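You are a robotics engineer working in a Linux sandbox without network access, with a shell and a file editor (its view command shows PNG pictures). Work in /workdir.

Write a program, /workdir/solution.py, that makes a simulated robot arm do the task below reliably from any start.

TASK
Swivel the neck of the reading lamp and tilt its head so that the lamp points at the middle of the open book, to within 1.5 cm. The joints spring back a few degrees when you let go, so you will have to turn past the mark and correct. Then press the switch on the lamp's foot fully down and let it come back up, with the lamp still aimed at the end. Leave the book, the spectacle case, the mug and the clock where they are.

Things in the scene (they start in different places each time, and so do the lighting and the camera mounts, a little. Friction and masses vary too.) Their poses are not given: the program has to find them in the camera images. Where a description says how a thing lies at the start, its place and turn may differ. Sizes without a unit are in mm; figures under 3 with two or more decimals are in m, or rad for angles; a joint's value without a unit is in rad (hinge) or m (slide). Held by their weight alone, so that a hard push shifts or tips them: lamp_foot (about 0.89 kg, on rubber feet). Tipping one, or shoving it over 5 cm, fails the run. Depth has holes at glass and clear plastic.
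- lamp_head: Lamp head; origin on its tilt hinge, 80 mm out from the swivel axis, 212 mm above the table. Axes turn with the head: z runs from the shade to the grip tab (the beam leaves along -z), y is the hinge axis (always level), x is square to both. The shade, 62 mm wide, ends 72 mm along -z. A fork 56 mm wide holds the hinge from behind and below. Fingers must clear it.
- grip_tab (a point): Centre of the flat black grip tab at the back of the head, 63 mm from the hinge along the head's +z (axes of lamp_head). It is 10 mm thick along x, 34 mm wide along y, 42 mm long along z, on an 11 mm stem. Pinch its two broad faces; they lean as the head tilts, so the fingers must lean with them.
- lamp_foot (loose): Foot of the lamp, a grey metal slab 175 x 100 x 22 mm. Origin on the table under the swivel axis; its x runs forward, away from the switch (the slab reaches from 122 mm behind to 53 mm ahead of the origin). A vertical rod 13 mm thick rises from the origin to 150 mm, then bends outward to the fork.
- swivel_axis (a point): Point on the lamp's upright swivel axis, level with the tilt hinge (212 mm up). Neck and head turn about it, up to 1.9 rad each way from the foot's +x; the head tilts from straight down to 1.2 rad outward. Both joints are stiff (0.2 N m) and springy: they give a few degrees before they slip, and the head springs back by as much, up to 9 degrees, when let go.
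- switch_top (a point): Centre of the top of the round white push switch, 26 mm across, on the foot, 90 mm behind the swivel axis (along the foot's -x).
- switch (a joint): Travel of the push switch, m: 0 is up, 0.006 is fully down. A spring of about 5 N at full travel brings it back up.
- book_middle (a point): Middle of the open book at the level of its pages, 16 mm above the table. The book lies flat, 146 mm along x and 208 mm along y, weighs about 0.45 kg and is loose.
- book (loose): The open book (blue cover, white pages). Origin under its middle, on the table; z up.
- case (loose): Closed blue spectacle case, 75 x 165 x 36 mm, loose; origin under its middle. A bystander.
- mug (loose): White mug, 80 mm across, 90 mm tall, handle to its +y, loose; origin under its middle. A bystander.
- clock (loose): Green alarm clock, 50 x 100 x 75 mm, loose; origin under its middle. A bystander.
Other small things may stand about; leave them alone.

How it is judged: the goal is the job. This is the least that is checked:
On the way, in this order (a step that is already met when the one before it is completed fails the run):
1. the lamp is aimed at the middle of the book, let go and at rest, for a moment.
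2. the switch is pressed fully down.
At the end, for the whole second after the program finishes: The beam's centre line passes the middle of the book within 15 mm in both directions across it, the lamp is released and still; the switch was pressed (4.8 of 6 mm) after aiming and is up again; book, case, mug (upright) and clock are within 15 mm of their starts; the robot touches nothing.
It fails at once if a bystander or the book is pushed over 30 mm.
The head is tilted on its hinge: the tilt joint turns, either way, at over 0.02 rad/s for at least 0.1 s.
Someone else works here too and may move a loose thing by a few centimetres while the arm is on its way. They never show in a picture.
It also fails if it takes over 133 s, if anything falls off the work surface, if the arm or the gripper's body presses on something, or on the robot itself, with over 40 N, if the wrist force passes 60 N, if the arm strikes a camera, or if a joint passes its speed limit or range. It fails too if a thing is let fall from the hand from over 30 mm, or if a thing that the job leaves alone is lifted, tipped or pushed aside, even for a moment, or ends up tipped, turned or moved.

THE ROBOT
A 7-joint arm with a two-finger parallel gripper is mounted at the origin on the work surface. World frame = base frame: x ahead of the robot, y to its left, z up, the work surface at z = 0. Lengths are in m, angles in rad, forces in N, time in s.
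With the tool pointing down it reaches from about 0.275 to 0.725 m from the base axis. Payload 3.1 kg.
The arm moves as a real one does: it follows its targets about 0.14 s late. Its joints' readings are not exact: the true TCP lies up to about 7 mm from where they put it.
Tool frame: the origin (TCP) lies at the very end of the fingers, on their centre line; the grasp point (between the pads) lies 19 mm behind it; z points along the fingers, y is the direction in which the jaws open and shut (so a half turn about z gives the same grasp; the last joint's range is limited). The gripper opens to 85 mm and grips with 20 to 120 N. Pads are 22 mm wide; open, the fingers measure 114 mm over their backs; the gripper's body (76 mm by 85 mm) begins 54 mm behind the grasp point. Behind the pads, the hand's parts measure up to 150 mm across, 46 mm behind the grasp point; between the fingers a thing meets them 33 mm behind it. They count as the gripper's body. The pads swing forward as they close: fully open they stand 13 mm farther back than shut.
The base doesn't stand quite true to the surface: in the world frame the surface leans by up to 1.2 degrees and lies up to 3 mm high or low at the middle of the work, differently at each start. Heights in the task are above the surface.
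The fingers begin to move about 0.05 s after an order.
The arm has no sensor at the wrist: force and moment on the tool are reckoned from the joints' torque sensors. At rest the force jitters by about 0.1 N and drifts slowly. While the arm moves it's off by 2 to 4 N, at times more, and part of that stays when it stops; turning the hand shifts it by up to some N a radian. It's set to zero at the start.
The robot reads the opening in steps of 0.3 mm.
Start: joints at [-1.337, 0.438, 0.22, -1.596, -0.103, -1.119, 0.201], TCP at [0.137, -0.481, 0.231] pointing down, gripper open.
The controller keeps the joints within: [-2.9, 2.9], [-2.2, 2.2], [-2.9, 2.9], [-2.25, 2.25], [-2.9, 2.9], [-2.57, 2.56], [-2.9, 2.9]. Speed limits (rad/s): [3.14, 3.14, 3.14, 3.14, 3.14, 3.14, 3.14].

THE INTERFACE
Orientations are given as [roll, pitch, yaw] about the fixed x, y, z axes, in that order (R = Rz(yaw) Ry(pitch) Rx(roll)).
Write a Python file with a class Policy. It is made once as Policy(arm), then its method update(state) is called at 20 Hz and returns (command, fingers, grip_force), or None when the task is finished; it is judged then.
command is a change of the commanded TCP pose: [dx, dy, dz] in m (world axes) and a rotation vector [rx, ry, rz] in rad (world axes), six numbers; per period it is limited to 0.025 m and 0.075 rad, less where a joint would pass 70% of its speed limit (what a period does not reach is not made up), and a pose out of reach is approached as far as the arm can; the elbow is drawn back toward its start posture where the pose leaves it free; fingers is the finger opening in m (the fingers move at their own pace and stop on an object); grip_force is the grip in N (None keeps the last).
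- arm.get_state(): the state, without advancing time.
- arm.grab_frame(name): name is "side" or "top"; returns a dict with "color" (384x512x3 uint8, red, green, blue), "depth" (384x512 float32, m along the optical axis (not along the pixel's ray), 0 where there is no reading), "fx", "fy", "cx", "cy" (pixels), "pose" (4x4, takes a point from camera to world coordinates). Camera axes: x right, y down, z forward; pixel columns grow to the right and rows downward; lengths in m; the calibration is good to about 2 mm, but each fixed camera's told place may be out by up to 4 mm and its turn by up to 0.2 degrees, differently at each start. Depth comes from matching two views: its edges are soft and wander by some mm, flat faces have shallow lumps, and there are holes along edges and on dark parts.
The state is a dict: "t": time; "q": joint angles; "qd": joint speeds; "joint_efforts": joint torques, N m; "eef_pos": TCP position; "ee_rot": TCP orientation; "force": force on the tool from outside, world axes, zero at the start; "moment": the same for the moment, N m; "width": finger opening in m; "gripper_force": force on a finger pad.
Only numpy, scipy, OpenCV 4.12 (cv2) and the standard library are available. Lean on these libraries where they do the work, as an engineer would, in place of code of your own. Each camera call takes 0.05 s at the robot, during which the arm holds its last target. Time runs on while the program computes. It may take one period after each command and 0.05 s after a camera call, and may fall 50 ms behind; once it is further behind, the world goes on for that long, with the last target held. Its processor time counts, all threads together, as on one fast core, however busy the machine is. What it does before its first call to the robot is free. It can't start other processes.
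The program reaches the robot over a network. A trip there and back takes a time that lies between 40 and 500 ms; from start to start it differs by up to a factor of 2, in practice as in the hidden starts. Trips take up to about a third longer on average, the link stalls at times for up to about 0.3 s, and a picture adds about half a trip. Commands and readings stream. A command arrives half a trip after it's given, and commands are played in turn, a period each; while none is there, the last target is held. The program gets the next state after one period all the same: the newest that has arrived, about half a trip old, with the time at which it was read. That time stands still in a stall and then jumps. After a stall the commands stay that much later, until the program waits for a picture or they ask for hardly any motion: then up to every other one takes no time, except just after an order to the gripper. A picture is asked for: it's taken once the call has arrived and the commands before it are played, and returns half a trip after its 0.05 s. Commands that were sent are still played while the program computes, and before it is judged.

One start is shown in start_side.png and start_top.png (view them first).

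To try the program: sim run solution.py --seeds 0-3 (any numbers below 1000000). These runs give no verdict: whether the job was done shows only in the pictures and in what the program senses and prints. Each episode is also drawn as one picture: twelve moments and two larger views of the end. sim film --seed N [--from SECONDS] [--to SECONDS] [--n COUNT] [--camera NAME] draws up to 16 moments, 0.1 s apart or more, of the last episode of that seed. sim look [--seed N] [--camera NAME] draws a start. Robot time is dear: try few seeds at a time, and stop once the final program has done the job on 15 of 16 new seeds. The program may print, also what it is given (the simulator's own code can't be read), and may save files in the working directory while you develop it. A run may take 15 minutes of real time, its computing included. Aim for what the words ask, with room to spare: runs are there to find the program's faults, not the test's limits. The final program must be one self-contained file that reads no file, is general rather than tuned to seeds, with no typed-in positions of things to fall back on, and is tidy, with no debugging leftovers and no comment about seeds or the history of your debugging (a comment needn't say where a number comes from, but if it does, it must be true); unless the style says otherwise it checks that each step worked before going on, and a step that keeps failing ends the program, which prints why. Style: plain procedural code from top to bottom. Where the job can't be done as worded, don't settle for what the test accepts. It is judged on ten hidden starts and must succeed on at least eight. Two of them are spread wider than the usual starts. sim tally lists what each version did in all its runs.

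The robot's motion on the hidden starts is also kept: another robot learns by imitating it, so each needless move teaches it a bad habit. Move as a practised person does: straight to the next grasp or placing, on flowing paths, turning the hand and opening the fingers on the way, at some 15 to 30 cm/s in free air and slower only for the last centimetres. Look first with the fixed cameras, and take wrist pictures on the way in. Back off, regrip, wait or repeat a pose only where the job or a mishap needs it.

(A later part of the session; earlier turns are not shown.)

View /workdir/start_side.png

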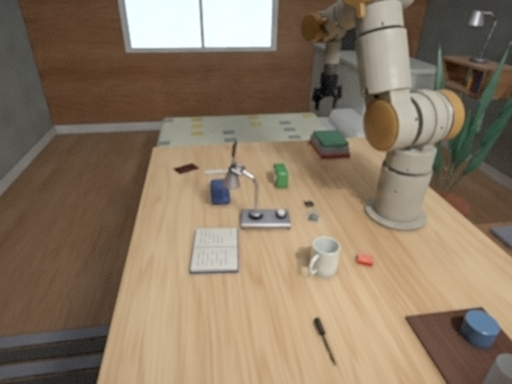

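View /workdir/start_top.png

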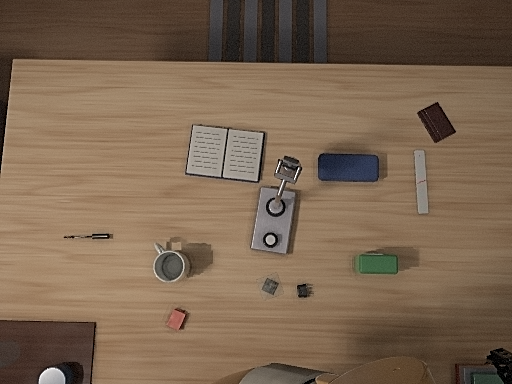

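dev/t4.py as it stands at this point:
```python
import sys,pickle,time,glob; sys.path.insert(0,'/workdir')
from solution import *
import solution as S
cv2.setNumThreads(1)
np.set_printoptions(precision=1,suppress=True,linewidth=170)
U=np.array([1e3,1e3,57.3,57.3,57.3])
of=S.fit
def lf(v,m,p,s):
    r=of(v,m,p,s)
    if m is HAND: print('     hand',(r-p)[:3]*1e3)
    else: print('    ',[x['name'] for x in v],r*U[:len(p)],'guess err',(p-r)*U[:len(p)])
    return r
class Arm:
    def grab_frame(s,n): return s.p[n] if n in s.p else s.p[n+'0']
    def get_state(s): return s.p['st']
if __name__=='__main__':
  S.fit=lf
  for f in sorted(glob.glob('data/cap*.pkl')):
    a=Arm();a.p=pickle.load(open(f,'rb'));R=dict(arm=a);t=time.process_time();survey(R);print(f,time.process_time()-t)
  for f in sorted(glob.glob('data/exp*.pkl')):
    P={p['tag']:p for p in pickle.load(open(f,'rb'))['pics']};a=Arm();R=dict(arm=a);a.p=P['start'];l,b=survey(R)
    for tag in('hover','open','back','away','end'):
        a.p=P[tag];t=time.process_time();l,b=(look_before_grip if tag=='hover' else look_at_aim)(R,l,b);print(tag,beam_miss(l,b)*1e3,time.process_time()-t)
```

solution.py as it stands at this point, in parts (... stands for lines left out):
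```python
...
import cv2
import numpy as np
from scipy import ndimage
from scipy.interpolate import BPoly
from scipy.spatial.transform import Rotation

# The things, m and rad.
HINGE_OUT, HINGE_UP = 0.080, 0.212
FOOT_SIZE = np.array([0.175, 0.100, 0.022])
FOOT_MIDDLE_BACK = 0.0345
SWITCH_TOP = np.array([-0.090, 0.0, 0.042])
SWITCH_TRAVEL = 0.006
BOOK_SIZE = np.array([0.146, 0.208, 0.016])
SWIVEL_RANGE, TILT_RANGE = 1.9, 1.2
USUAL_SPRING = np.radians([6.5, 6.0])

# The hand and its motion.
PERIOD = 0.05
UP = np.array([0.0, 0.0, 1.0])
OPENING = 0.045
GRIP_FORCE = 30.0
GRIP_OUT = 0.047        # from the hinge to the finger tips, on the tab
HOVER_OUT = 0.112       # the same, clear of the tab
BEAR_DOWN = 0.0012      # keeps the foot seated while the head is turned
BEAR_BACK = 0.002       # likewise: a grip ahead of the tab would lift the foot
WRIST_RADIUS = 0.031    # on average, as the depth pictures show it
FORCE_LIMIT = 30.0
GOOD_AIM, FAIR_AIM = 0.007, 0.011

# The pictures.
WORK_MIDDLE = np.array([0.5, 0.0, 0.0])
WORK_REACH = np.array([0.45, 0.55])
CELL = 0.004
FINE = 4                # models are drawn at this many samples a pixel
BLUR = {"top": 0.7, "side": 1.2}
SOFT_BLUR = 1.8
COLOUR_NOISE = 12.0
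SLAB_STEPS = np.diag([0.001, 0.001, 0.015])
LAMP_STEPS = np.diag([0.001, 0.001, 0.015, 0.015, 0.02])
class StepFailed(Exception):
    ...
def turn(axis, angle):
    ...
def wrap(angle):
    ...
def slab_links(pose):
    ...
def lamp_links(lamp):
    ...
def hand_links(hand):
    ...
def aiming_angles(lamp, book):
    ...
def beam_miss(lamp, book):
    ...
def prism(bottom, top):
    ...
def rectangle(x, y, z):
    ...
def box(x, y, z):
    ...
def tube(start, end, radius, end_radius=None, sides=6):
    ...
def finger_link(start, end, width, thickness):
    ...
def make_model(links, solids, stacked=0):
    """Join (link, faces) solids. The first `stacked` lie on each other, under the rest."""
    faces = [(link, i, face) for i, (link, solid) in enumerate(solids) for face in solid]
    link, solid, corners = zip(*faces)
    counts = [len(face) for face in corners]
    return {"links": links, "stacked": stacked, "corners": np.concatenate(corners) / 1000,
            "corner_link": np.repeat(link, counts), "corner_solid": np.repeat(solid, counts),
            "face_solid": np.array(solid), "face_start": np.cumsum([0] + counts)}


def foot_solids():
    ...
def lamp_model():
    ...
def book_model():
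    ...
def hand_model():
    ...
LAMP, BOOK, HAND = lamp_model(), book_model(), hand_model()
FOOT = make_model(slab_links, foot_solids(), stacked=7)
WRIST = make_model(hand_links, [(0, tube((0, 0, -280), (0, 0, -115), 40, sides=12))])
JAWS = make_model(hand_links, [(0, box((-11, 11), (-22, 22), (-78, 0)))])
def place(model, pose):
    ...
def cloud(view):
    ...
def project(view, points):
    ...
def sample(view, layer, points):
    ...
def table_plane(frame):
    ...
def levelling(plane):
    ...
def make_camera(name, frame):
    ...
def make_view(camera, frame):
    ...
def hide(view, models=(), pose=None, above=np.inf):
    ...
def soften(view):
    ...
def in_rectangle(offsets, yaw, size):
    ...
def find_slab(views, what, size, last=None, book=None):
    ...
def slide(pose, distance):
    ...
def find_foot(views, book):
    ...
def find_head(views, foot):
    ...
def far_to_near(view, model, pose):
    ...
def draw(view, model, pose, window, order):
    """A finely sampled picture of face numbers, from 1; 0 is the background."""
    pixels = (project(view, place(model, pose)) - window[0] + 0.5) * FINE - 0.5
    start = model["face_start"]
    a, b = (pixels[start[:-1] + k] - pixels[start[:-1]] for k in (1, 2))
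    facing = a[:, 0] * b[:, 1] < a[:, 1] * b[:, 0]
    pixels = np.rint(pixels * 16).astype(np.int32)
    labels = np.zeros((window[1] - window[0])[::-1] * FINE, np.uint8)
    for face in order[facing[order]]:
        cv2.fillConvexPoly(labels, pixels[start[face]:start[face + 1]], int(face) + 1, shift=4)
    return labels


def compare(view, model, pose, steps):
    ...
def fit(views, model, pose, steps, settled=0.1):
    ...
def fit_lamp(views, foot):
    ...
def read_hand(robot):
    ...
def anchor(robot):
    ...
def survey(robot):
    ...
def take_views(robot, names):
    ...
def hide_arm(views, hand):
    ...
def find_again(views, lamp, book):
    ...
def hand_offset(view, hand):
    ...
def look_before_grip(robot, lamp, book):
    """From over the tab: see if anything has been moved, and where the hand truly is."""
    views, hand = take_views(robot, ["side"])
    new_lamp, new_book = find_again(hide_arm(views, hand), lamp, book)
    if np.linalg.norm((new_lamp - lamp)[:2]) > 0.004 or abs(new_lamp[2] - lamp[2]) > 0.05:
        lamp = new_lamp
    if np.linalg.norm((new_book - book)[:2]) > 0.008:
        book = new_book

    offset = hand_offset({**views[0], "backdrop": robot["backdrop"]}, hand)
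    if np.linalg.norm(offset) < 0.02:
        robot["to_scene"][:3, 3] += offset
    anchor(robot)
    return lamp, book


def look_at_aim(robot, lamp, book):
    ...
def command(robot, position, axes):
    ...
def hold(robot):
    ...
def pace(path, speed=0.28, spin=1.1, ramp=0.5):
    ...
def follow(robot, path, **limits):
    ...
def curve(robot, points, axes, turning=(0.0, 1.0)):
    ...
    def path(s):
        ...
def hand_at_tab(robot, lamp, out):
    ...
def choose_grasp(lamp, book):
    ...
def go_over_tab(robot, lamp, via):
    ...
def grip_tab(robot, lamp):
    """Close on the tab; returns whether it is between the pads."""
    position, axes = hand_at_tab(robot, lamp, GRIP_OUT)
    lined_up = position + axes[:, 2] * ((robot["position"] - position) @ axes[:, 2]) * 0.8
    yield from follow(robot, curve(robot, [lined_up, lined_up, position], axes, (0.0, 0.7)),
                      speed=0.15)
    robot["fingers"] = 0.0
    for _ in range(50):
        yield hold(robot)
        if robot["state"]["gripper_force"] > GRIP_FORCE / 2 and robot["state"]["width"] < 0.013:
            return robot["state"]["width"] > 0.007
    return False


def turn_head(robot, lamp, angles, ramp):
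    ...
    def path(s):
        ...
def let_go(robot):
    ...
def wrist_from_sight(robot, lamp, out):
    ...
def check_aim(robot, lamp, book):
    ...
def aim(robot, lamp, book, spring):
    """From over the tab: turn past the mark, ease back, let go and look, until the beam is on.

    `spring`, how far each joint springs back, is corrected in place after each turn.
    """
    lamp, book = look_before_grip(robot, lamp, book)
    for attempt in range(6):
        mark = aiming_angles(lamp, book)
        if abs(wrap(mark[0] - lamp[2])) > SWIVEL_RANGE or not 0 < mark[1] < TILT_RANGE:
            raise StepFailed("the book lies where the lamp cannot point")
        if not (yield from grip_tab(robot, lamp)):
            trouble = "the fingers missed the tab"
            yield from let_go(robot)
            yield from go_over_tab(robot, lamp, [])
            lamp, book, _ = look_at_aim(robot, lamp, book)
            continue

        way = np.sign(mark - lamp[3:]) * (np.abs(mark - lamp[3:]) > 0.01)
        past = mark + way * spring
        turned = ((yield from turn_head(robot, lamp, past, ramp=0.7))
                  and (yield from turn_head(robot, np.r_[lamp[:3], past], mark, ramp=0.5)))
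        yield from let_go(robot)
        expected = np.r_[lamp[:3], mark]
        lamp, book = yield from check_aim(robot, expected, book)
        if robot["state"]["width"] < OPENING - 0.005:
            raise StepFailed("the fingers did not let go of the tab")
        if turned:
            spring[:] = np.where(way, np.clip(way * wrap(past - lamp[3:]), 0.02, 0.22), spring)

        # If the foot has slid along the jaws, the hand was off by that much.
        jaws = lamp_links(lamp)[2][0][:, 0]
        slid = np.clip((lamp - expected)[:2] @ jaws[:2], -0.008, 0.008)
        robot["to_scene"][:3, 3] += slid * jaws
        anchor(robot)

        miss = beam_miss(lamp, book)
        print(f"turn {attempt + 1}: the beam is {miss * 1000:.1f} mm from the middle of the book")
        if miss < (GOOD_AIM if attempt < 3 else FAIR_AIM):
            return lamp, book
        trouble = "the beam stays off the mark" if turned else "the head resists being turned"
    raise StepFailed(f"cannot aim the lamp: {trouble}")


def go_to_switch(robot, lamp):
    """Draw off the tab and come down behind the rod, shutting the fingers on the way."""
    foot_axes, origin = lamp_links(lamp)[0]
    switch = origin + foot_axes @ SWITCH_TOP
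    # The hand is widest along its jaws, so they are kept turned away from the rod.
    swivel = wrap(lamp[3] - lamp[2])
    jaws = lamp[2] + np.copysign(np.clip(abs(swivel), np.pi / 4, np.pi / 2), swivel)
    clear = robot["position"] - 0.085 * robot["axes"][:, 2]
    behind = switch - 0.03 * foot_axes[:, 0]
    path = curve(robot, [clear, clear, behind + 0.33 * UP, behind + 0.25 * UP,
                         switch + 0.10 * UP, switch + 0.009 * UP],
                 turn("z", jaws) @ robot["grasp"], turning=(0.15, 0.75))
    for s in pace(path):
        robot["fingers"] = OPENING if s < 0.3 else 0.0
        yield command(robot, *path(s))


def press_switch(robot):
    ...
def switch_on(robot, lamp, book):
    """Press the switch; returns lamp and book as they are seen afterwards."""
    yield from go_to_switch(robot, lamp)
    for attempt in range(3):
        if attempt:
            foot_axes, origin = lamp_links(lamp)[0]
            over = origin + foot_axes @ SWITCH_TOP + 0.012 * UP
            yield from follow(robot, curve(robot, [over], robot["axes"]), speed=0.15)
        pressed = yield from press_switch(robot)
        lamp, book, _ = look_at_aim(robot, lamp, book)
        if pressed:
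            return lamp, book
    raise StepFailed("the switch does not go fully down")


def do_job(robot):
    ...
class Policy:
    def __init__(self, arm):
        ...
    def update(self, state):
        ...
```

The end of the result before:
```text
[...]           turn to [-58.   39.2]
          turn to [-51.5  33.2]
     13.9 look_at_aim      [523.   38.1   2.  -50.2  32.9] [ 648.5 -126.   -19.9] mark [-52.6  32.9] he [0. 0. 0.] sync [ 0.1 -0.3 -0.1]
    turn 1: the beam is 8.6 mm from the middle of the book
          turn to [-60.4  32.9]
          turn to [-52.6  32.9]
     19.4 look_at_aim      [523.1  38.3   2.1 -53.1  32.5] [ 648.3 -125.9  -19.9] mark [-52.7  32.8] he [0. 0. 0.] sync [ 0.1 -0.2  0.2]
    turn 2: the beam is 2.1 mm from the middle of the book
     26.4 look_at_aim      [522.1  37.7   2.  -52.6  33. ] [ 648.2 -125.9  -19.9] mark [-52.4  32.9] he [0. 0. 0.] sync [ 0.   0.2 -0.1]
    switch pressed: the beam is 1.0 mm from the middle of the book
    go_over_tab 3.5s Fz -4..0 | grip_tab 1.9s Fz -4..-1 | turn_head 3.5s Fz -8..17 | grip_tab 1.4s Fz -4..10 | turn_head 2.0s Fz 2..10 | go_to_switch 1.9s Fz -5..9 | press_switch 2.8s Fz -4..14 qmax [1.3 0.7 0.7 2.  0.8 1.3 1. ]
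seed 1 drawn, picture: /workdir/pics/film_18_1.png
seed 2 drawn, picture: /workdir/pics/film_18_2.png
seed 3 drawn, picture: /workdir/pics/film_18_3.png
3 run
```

```bash
cd /workdir; cat > dev/t9.py <<'E'
from t4 import *
ims=[]
for f in sys.argv[1:]:
    G=pickle.load(open(f,'rb'));P=G['pics'];a=Arm();R=dict(arm=a);a.p=P[0];l,b=survey(R);z0=R['to_scene'][2,3]
    a.p=P[1];look_before_grip(R,l,b);T=R['to_scene'];col=[]
    z=[((T[:3,:3]@s['eef_pos']+T[:3,3])[2]*1e3,s['gripper_force']) for s in G['steps'] if s['tag']=='press_switch'];z=np.array(z)
    print(f,'he z %.1f'%((T[2,3]-z0)*1e3),'touch',z[z[:,1]>.25][0],'lowest %.1f'%z[:,0].min(),'pad max %.1f'%z[:,1].max())
    for p in(P[1],P[-1]):
        a.p=p;(v,),h=take_views(R,['side']);o=project(v,h[:3]).astype(int)-[28,45];k=8
        im=cv2.resize(v['color'][o[1]:o[1]+70,o[0]:o[0]+60,::-1],None,fx=k,fy=k,interpolation=cv2.INTER_CUBIC);im=cv2.convertScaleAbs(im,alpha=1.25)
        for M,q,ss,c in((LAMP,p['l'],(6,18),(0,255,0)),(HAND,h,(1,6,3,8),(0,0,255)) if p is P[1] else (make_model(hand_links,[(0,box((-11,11),(-8,8),(-37,0)))]),h,(0,),(0,0,255))):
            px=(project(v,place(M,q))-o+.5)*k-.5
            for s in ss: cv2.polylines(im,[cv2.convexHull(np.rint(px[M['corner_solid']==s]).astype(np.int32))],True,c)
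        col.append(im)
    ims.append(np.vstack(col))
cv2.imwrite('pics/v.png',np.hstack(ims[:4]))
E
python3 dev/t9.py data/run_*
```

View /workdir/pics/v.png

```text
data/run_649_-126.pkl he z 9.7 touch [48.6  0.7] lowest 42.6 pad max 8.0
data/run_664_192.pkl he z 7.6 touch [49.   0.8] lowest 43.2 pad max 7.1
data/run_671_145.pkl he z 8.4 touch [49.5  0.3] lowest 43.3 pad max 7.0
```

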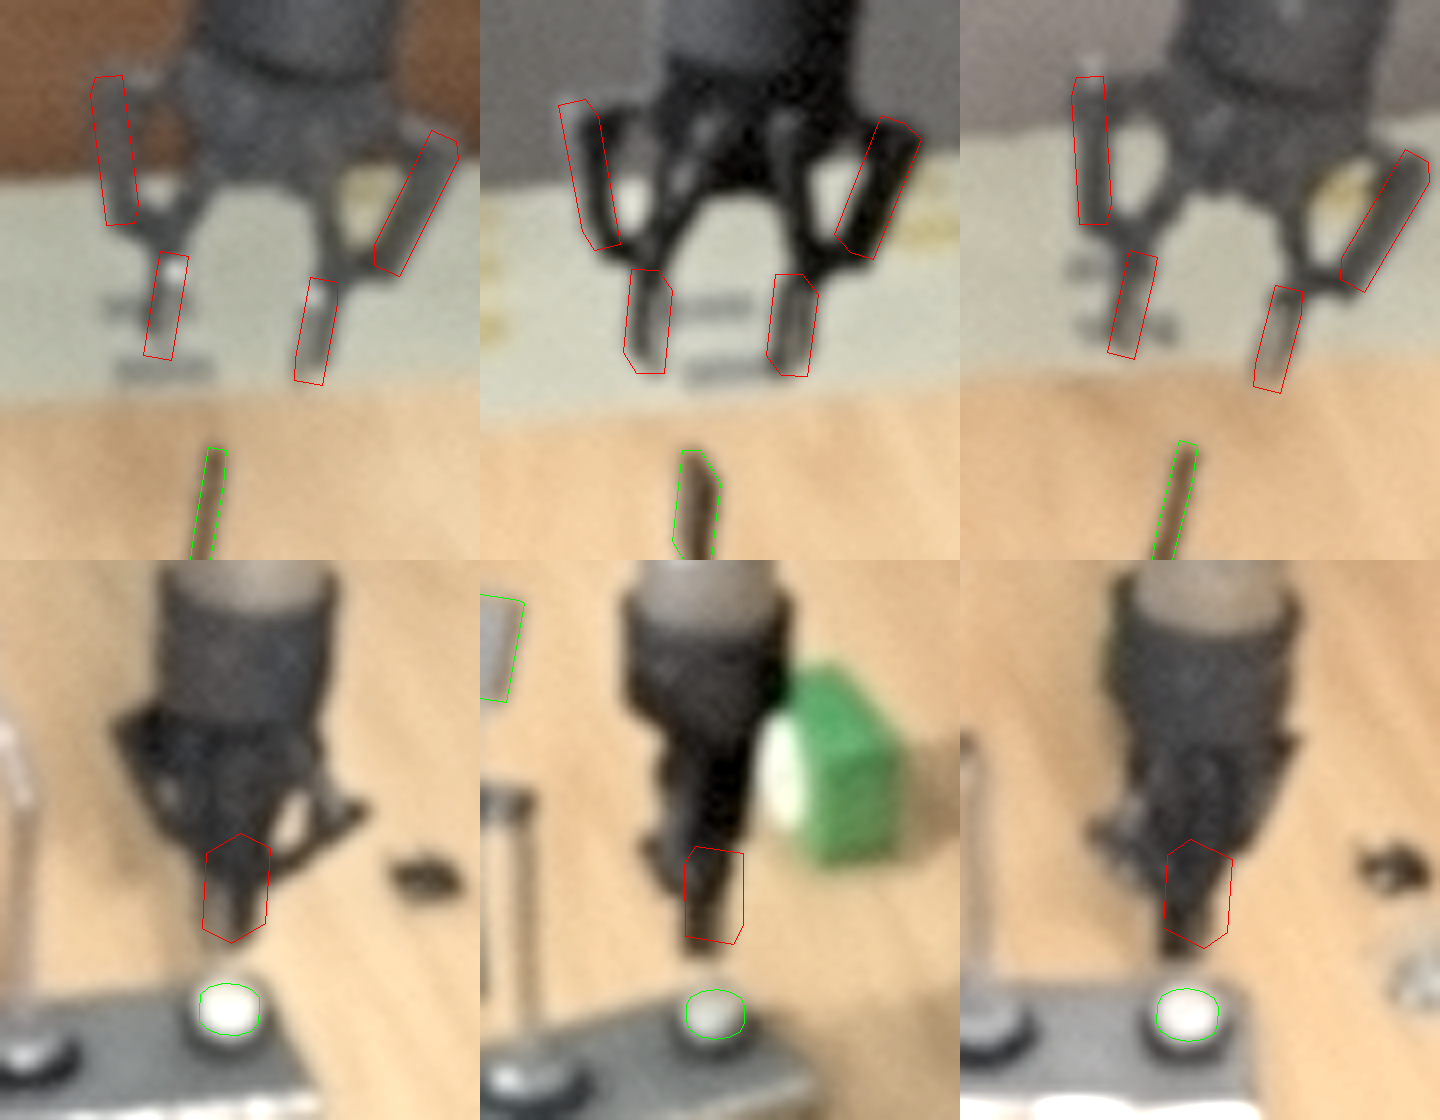

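```bash
cd /workdir; python3 - <<'E'
s=open('solution.py').read()
def rep(a,b):
    global s
    assert s.count(a)==1,a
    s=s.replace(a,b)
rep('SWITCH_TOP = np.array([-0.090, 0.0, 0.042])','SWITCH_TOP = np.array([-0.090, 0.0, 0.049])     # where the finger tips meet it')
rep('switch + 0.009 * UP','switch + 0.007 * UP')
rep('SWITCH_TOP + 0.012 * UP','SWITCH_TOP + 0.010 * UP')
rep('USUAL_SPRING = np.radians([6.5, 6.0])','''# Spring-back to expect after swivelling right or left, and after tilting down or up.
USUAL_SPRING = np.radians([[7.1, 7.1], [7.3, 5.4]])''')
rep('0.007, 0.011','0.008, 0.011')
rep('offset) < 0.02:','offset) < 0.025:')
rep('''    lined_up = position + axes[:, 2] * ((robot["position"] - position) @ axes[:, 2]) * 0.8
''','''    distance = min(np.linalg.norm(position - robot["position"]), HOVER_OUT - GRIP_OUT)
    lined_up = position - axes[:, 2] * (distance if distance > 0.03 else 0.0)
''')
rep('''        past = mark + way * spring
''','''        springs = ([0, 1], (way > 0).astype(int))
        past = mark + way * spring[springs]
''')
rep('''        expected = np.r_[lamp[:3], mark]
        lamp, book = yield from check_aim(robot, expected, book)''','''        before = lamp
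        lamp, book = yield from check_aim(robot, np.r_[lamp[:3], mark], book)''')
rep('''            spring[:] = np.where(way, np.clip(way * wrap(past - lamp[3:]), 0.02, 0.22), spring)
''','''            stuck = way * wrap(lamp - before)[3:] < 0.006
            sprung = np.clip(way * wrap(past - lamp[3:]) + 0.015 * stuck, 0.02, 0.22)
            spring[springs] = np.where(way, sprung, spring[springs])
''')
rep('(lamp - expected)','(lamp - before)')
rep('''    clear = robot["position"] - 0.085 * robot["axes"][:, 2]
''','''    head_axes, hinge = lamp_links(lamp)[2]
    to_clear = max(HOVER_OUT + 0.02 - (robot["position"] - hinge) @ head_axes[:, 2], 0.0)
    clear = robot["position"] - to_clear * robot["axes"][:, 2]
''')
open('solution.py','w').write(s)
E
cat > dev/clear.py <<'E'
from t4 import *
from scipy.spatial import cKDTree
rng=np.random.default_rng(0)
def surf(M,p):
    c=place(M,p);o=[]
    for a,b in zip(M['face_start'][:-1],M['face_start'][1:]):
        f=c[a:b]
        if len(f)==4:
            u,v=np.meshgrid(*[np.linspace(0,1,int(np.linalg.norm(f[k]-f[0])/.004)+2) for k in(1,3)]);u=u.reshape(-1,1);v=v.reshape(-1,1)
            o.append(f[0]*(1-u)*(1-v)+f[1]*u*(1-v)+f[2]*u*v+f[3]*(1-u)*v)
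    return np.concatenate(o)
z=np.zeros(6);BODY=surf(make_model(hand_links,[(0,box((-20,20),(-75,75),(-110,-60))),(0,tube((0,0,-290),(0,0,-73),43,sides=12))]),z)
OPEN=np.r_[surf(HAND,z),BODY];SHUT=np.r_[surf(make_model(hand_links,[(0,box((-11,11),(-14,14),(-40,0))),(0,box((-15,15),(-45,45),(-65,-40)))]),z),BODY]
def dist(R,gen,l):
    T=cKDTree(surf(LAMP,l));d=[];m=0
    for c in gen:
        m=max(m,np.linalg.norm(c[0][3:]))
        if R['position'][2]>.08 : d.append(T.query((OPEN if c[1]>0 or gen.__name__=='grip_tab' else SHUT)[::3]@R['axes'].T+R['position'],distance_upper_bound=.05)[0].min())
    return round(min(d)*1e3),round(m,3)
for sw in(-100,-60,-30,15,40,70,100):
  for t in(18,35,52):
    l=np.r_[.53,0,0,np.radians([sw,t])];sg=np.sign(sw);o=[]
    for out,back in((GRIP_OUT,0),(HOVER_OUT,.03),(HOVER_OUT,.09)):
        R=dict(to_scene=np.eye(4),fingers=.045,grasp=np.array([[0,-sg,0],[-sg,0,0],[0,0,-1]]),state=dict(gripper_force=30,width=.01))
        p,R['axes']=hand_at_tab(R,l,out);R['position']=p-[back,0,0];R2=dict(R)
        o.append(dist(R,go_to_switch(R,l),l)[0]);o.append(dist(R2,grip_tab(R2,l),l)[0])
    R['position']=R['position']+.03*UP;o.append(dist(R,go_over_tab(R,l,[R['position']+.32*UP]*3),l)[0])
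    print(sw,t,o)
E
python3 dev/clear.py; sim run dev/logged.py --seeds 4-9
```

```text
-100 18 [17, 17, 26, 17, 27, 17, 26]
-100 35 [17, 17, 26, 17, 26, 17, 26]
-100 52 [17, 17, 27, 17, 27, 17, 26]
-60 18 [17, 17, 36, 17, 36, 17, 37]
-60 35 [17, 17, 36, 17, 36, 17, 37]
-60 52 [17, 17, 36, 17, 36, 17, 37]
-30 18 [17, 17, 38, 17, 39, 17, 37]
-30 35 [17, 17, 39, 17, 38, 17, 37]
-30 52 [17, 17, 37, 17, 37, 17, 33]
15 18 [17, 17, 38, 17, 39, 17, 37]
15 35 [17, 17, 38, 17, 39, 17, 37]
15 52 [17, 17, 38, 17, 38, 17, 37]
40 18 [17, 17, 38, 17, 39, 17, 37]
40 35 [17, 17, 38, 17, 39, 17, 37]
40 52 [17, 17, 34, 17, 34, 17, 30]
70 18 [17, 17, 37, 17, 39, 17, 37]
70 35 [17, 17, 39, 17, 39, 17, 37]
70 52 [17, 17, 39, 17, 39, 17, 37]
100 18 [17, 17, 26, 17, 27, 17, 26]
100 35 [17, 17, 26, 17, 26, 17, 26]
100 52 [17, 17, 27, 17, 27, 17, 26]
seed 4: ran (22.68 s, 2.04 s of it while the program computed)
  peaks (forces smoothed over 0.04 s; joint_speed as a share of its limit): {'wrist_N': 19.67, 'joint_speed': 0.39}
  printed:
      2.2 survey           [563.8 -68.1 -12.3  -9.7   9.3] [739.2  48.6  -9.8] mark [33.6 33.7] run 0
      6.4 look_before_grip [563.8 -68.1 -12.3  -9.7   9.3] [739.2  48.6  -9.8] mark [33.6 33.7] he [ 0.8 -6.4  3. ] sync [-0.6 -1.1  3.7]
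          turn to [40.7 39.1]
          turn to [33.6 33.7]
     13.8 look_at_aim      [563.3 -66.9 -11.8  33.6  34.3] [739.1  48.9  -9.7] mark [33.4 33.7] he [0. 0. 0.] sync [ 0.1  0.  -0.1]
    turn 1: the beam is 3.5 mm from the middle of the book
     21.1 look_at_aim      [563.4 -67.  -11.9  33.4  34.7] [739.   48.9  -9.7] mark [33.4 33.6] he [0. 0. 0.] sync [ 0.1  0.1 -0. ]
    switch pressed: the beam is 5.2 mm from the middle of the book
    go_over_tab 3.0s Fz -2..2 | grip_tab 1.8s Fz -2..1 | turn_head 3.5s Fz 1..18 | go_to_switch 1.9s Fz -3..17 | press_switch 3.3s Fz -3..13 qmax [1.3 0.7 0.6 1.9 0.5 1.3 1.9]
seed 5: ran (22.21 s, 1.52 s of it while the program computed)
  peaks (forces smoothed over 0.04 s; joint_speed as a share of its limit): {'wrist_N': 17.99, 'joint_speed': 0.46}
  printed:
      1.7 survey           [498.2 125.8  -6.3 -17.3   9.5] [637.4 254.1  22.3] mark [42.7 29.1] run 0
      5.9 look_before_grip [498.2 125.8  -6.3 -17.3   9.5] [637.4 254.1  22.3] mark [42.7 29.1] he [ 0.1 -2.6  7.6] sync [-0.8 -1.2  3.7]
          turn to [49.8 34.5]
          turn to [42.7 29.1]
     14.3 look_at_aim      [501.9 127.2  -4.9  42.7  28.7] [637.8 254.6  22.4] mark [43.2 28.5] he [0. 0. 0.] sync [-0.   0.2 -0.2]
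    turn 1: the beam is 1.9 mm from the middle of the book
     20.7 look_at_aim      [501.8 127.3  -5.6  42.6  28.6] [637.8 254.6  22.4] mark [43.1 28.5] he [0. 0. 0.] sync [0.2 0.  0.1]
    switch pressed: the beam is 1.6 mm from the middle of the book
    go_over_tab 3.2s Fz -3..2 | grip_tab 1.8s Fz -1..3 | turn_head 3.9s Fz -6..10 | check_aim 0.9s Fz -3..3 | go_to_switch 1.7s Fz -3..3 | press_switch 3.0s Fz -2..17 qmax [1.3 0.7 0.5 2.  0.5 1.3 2.4]
seed 6: ran (35.74 s, 2.47 s of it while the program computed)
  peaks (forces smoothed over 0.04 s; joint_speed as a share of its limit): {'wrist_N': 22.51, 'joint_speed': 0.36}
  printed:
      2.1 survey           [534.9   3.2  -3.5   8.5  12.4] [ 628.2 -151.3  -25.1] mark [-58.9  27.1] run 0
      7.0 look_before_grip [534.9   3.2  -3.5   8.5  12.4] [ 629.1 -141.1  -25.7] mark [-56.8  25.2] he [-1.5 -4.4  7.9] sync [ 0.5 -3.9  5.5]
          turn to [-63.9  30.6]
          turn to [-56.8  25.2]
     15.0 look_at_aim      [536.5   3.6  -3.7 -55.3  25.5] [ 628.2 -151.3  -25.1] mark [-59.4  27. ] he [0. 0. 0.] sync [ 0.1 -0.1  0. ]
    turn 1: the beam is 14.1 mm from the middle of the book
          turn to [-68.   32.2]
          turn to [-59.4  27. ]
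     21.0 look_at_aim      [536.5   3.5  -3.8 -63.2  29.1] [ 628.2 -151.3  -25.1] mark [-59.4  27. ] he [0. 0. 0.] sync [-0.   0.1 -0.1]
    turn 2: the beam is 15.4 mm from the middle of the book
          turn to [-52.3  19.7]
          turn to [-59.4  27. ]
     26.8 look_at_aim      [536.6   3.7  -3.6 -57.5  27.4] [ 628.2 -151.3  -25.1] mark [-59.4  27. ] he [0. 0. 0.] sync [-0.1 -0.2 -0.2]
    turn 3: the beam is 6.3 mm from the middle of the book
     34.0 look_at_aim      [537.7   3.8  -3.7 -58.   27.2] [ 628.4 -151.3  -25.1] mark [-59.7  27. ] he [0. 0. 0.] sync [0.1 0.1 0.4]
    switch pressed: the beam is 5.4 mm from the middle of the book
    go_over_tab 3.6s Fz -3..2 | grip_tab 1.9s Fz -1..2 | turn_head 4.0s Fz -5..22 | grip_tab 1.4s Fz -2..14 | turn_head 2.2s Fz 0..18 | grip_tab 1.4s Fz -2..14 | turn_head 2.2s Fz 4..18 | go_to_switch 2.0s Fz -2..4 | press_switch 3.1s Fz -1..11 qmax [1.3 0.7 0.7 1.9 0.6 1.3 1.4]
seed 7: ran (22.34 s, 1.45 s of it while the program computed)
  peaks (forces smoothed over 0.04 s; joint_speed as a share of its limit): {'wrist_N': 21.33, 'joint_speed': 0.32}
  printed:
      1.8 survey           [545.4 138.1  -7.8 -13.2  15.2] [636.8 -58.6  -9.6] mark [-65.1  34.9] run 0
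      6.5 look_before_grip [545.4 138.1  -7.8 -13.2  15.2] [636.8 -58.6  -9.6] mark [-65.1  34.9] he [ 1.9 -6.   3.1] sync [ 0.2 -3.6  5.7]
          turn to [-72.2  40.3]
          turn to [-65.1  34.9]
     13.9 look_at_aim      [545.5 138.1  -7.8 -64.7  34.8] [637.2 -58.3  -9.7] mark [-65.   34.9] he [0. 0. 0.] sync [ 0.5 -0.1 -0.3]
    turn 1: the beam is 1.1 mm from the middle of the book
     20.9 look_at_aim      [545.6 138.2  -7.9 -64.9  35.2] [637.3 -58.2  -9.7] mark [-65.   34.9] he [0. 0. 0.] sync [-0.1 -0.3  0.2]
    switch pressed: the beam is 1.6 mm from the middle of the book
    go_over_tab 3.8s Fz -2..3 | grip_tab 1.8s Fz -2..3 | turn_head 3.6s Fz -1..20 | go_to_switch 1.9s Fz -4..16 | press_switch 3.4s Fz -2..11 qmax [1.3 0.8 0.7 1.9 0.7 1.3 0.7]
seed 8: ran (25.25 s, 2.17 s of it while the program computed)
  peaks (forces smoothed over 0.04 s; joint_speed as a share of its limit): {'wrist_N': 35.2, 'joint_speed': 0.35}
  printed:
      2.5 survey           [513.7  21.8   8.1  16.9   9.9] [ 652.6 -143.5    6.9] mark [-50.   34.7] run 0
      7.8 look_before_grip [513.7  21.8   8.1  16.9   9.9] [ 652.6 -143.5    6.9] mark [-50.   34.7] he [-0.6 -8.2  9.3] sync [ 0.4 -2.9  1.9]
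          turn to [-57.1  40.1]
          turn to [-50.   34.7]
     16.1 look_at_aim      [517.1  27.1  -4.1 -49.6  34.7] [ 652.4 -143.4    6.9] mark [-51.6  35.1] he [0. 0. 0.] sync [ 0.1 -0.1  0. ]
    turn 1: the beam is 7.7 mm from the middle of the book
     23.7 look_at_aim      [516.1  25.   -4.7 -48.7  34.2] [ 652.3 -143.4    6.9] mark [-51.   34.9] he [0. 0. 0.] sync [ 0. -0. -0.]
    switch pressed: the beam is 9.3 mm from the middle of the book
    go_over_tab 3.8s Fz -2..3 | grip_tab 1.9s Fz -2..2 | turn_head 4.1s Fz -5..19 | go_to_switch 1.9s Fz -1..16 | press_switch 3.3s Fz -4..26 qmax [1.3 0.7 0.7 1.9 0.6 1.3 1.5]
seed 9: ran (42.58 s, 2.88 s of it while the program computed)
  peaks (forces smoothed over 0.04 s; joint_speed as a share of its limit): {'wrist_N': 22.96, 'joint_speed': 0.38}
  printed:
      2.3 survey           [568.2  50.    7.7  13.3  16.4] [ 721.9 -125.     4.1] mark [-48.7  38. ] run 0
      7.6 look_before_grip [568.2  50.    7.7  13.3  16.4] [ 721.9 -125.     4.1] mark [-48.7  38. ] he [ 4.3 -1.5  4.6] sync [ 0.6 -4.   5.5]
          turn to [-55.8  43.4]
          turn to [-48.7  38. ]
     15.5 look_at_aim      [576.   52.4   7.3 -48.1  35.8] [ 722.2 -124.9    4.1] mark [-50.5  37.4] he [0. 0. 0.] sync [ 0.1 -0.   0. ]
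    turn 1: the beam is 12.5 mm from the middle of the book
          turn to [-58.2  44.9]
          turn to [-50.5  37.4]
     21.5 look_at_aim      [575.9  52.4   7.3 -52.2  39.5] [ 722.2 -124.9    4.1] mark [-50.5  37.4] he [0. 0. 0.] sync [-0. -0. -0.]
    turn 2: the beam is 13.6 mm from the middle of the book
          turn to [-43.4  30.1]
          turn to [-50.5  37.4]
     27.2 look_at_aim      [575.9  52.3   7.3 -50.5  39.2] [ 722.2 -124.9    4.1] mark [-50.5  37.4] he [0. 0. 0.] sync [-0.3  0.1 -0.2]
    turn 3: the beam is 10.0 mm from the middle of the book
          turn to [-50.5  27.4]
          turn to [-50.5  37.4]
     32.9 look_at_aim      [576.   52.3   7.3 -50.6  37.2] [ 722.2 -124.9    4.1] mark [-50.5  37.4] he [0. 0. 0.] sync [ 0.2 -0.1  0.2]
    turn 4: the beam is 0.8 mm from the middle of the book
     40.9 look_at_aim      [575.4  52.2   7.4 -50.4  38.1] [ 722.2 -124.9    4.1] mark [-50.4  37.4] he [0. 0. 0.] sync [0.2 0.  0.1]
    switch pressed: the beam is 3.8 mm from the middle of the book
    go_over_tab 3.9s Fz -5..0 | grip_tab 1.9s Fz -4..0 | turn_head 4.0s Fz -8..17 | grip_tab 1.5s Fz -5..14 | turn_head 2.2s Fz 2..13 | grip_tab 1.4s Fz -4..6 | turn_head 2.1s Fz 5..17 | grip_tab 1.4s Fz -2..5 | turn_head 2.1s Fz 7..20 | go_to_switch 1.9s Fz -5..6 | press_switch 3.9s Fz -3..10 qmax [1.3 0.8 0.7 1.8 0.8 1.3 1.4]
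seed 4 drawn, picture: /workdir/pics/film_24_4.png
seed 5 drawn, picture: /workdir/pics/film_24_5.png
seed 6 drawn, picture: /workdir/pics/film_24_6.png
seed 7 drawn, picture: /workdir/pics/film_24_7.png
seed 8 drawn, picture: /workdir/pics/film_24_8.png
seed 9 drawn, picture: /workdir/pics/film_24_9.png
6 run
```

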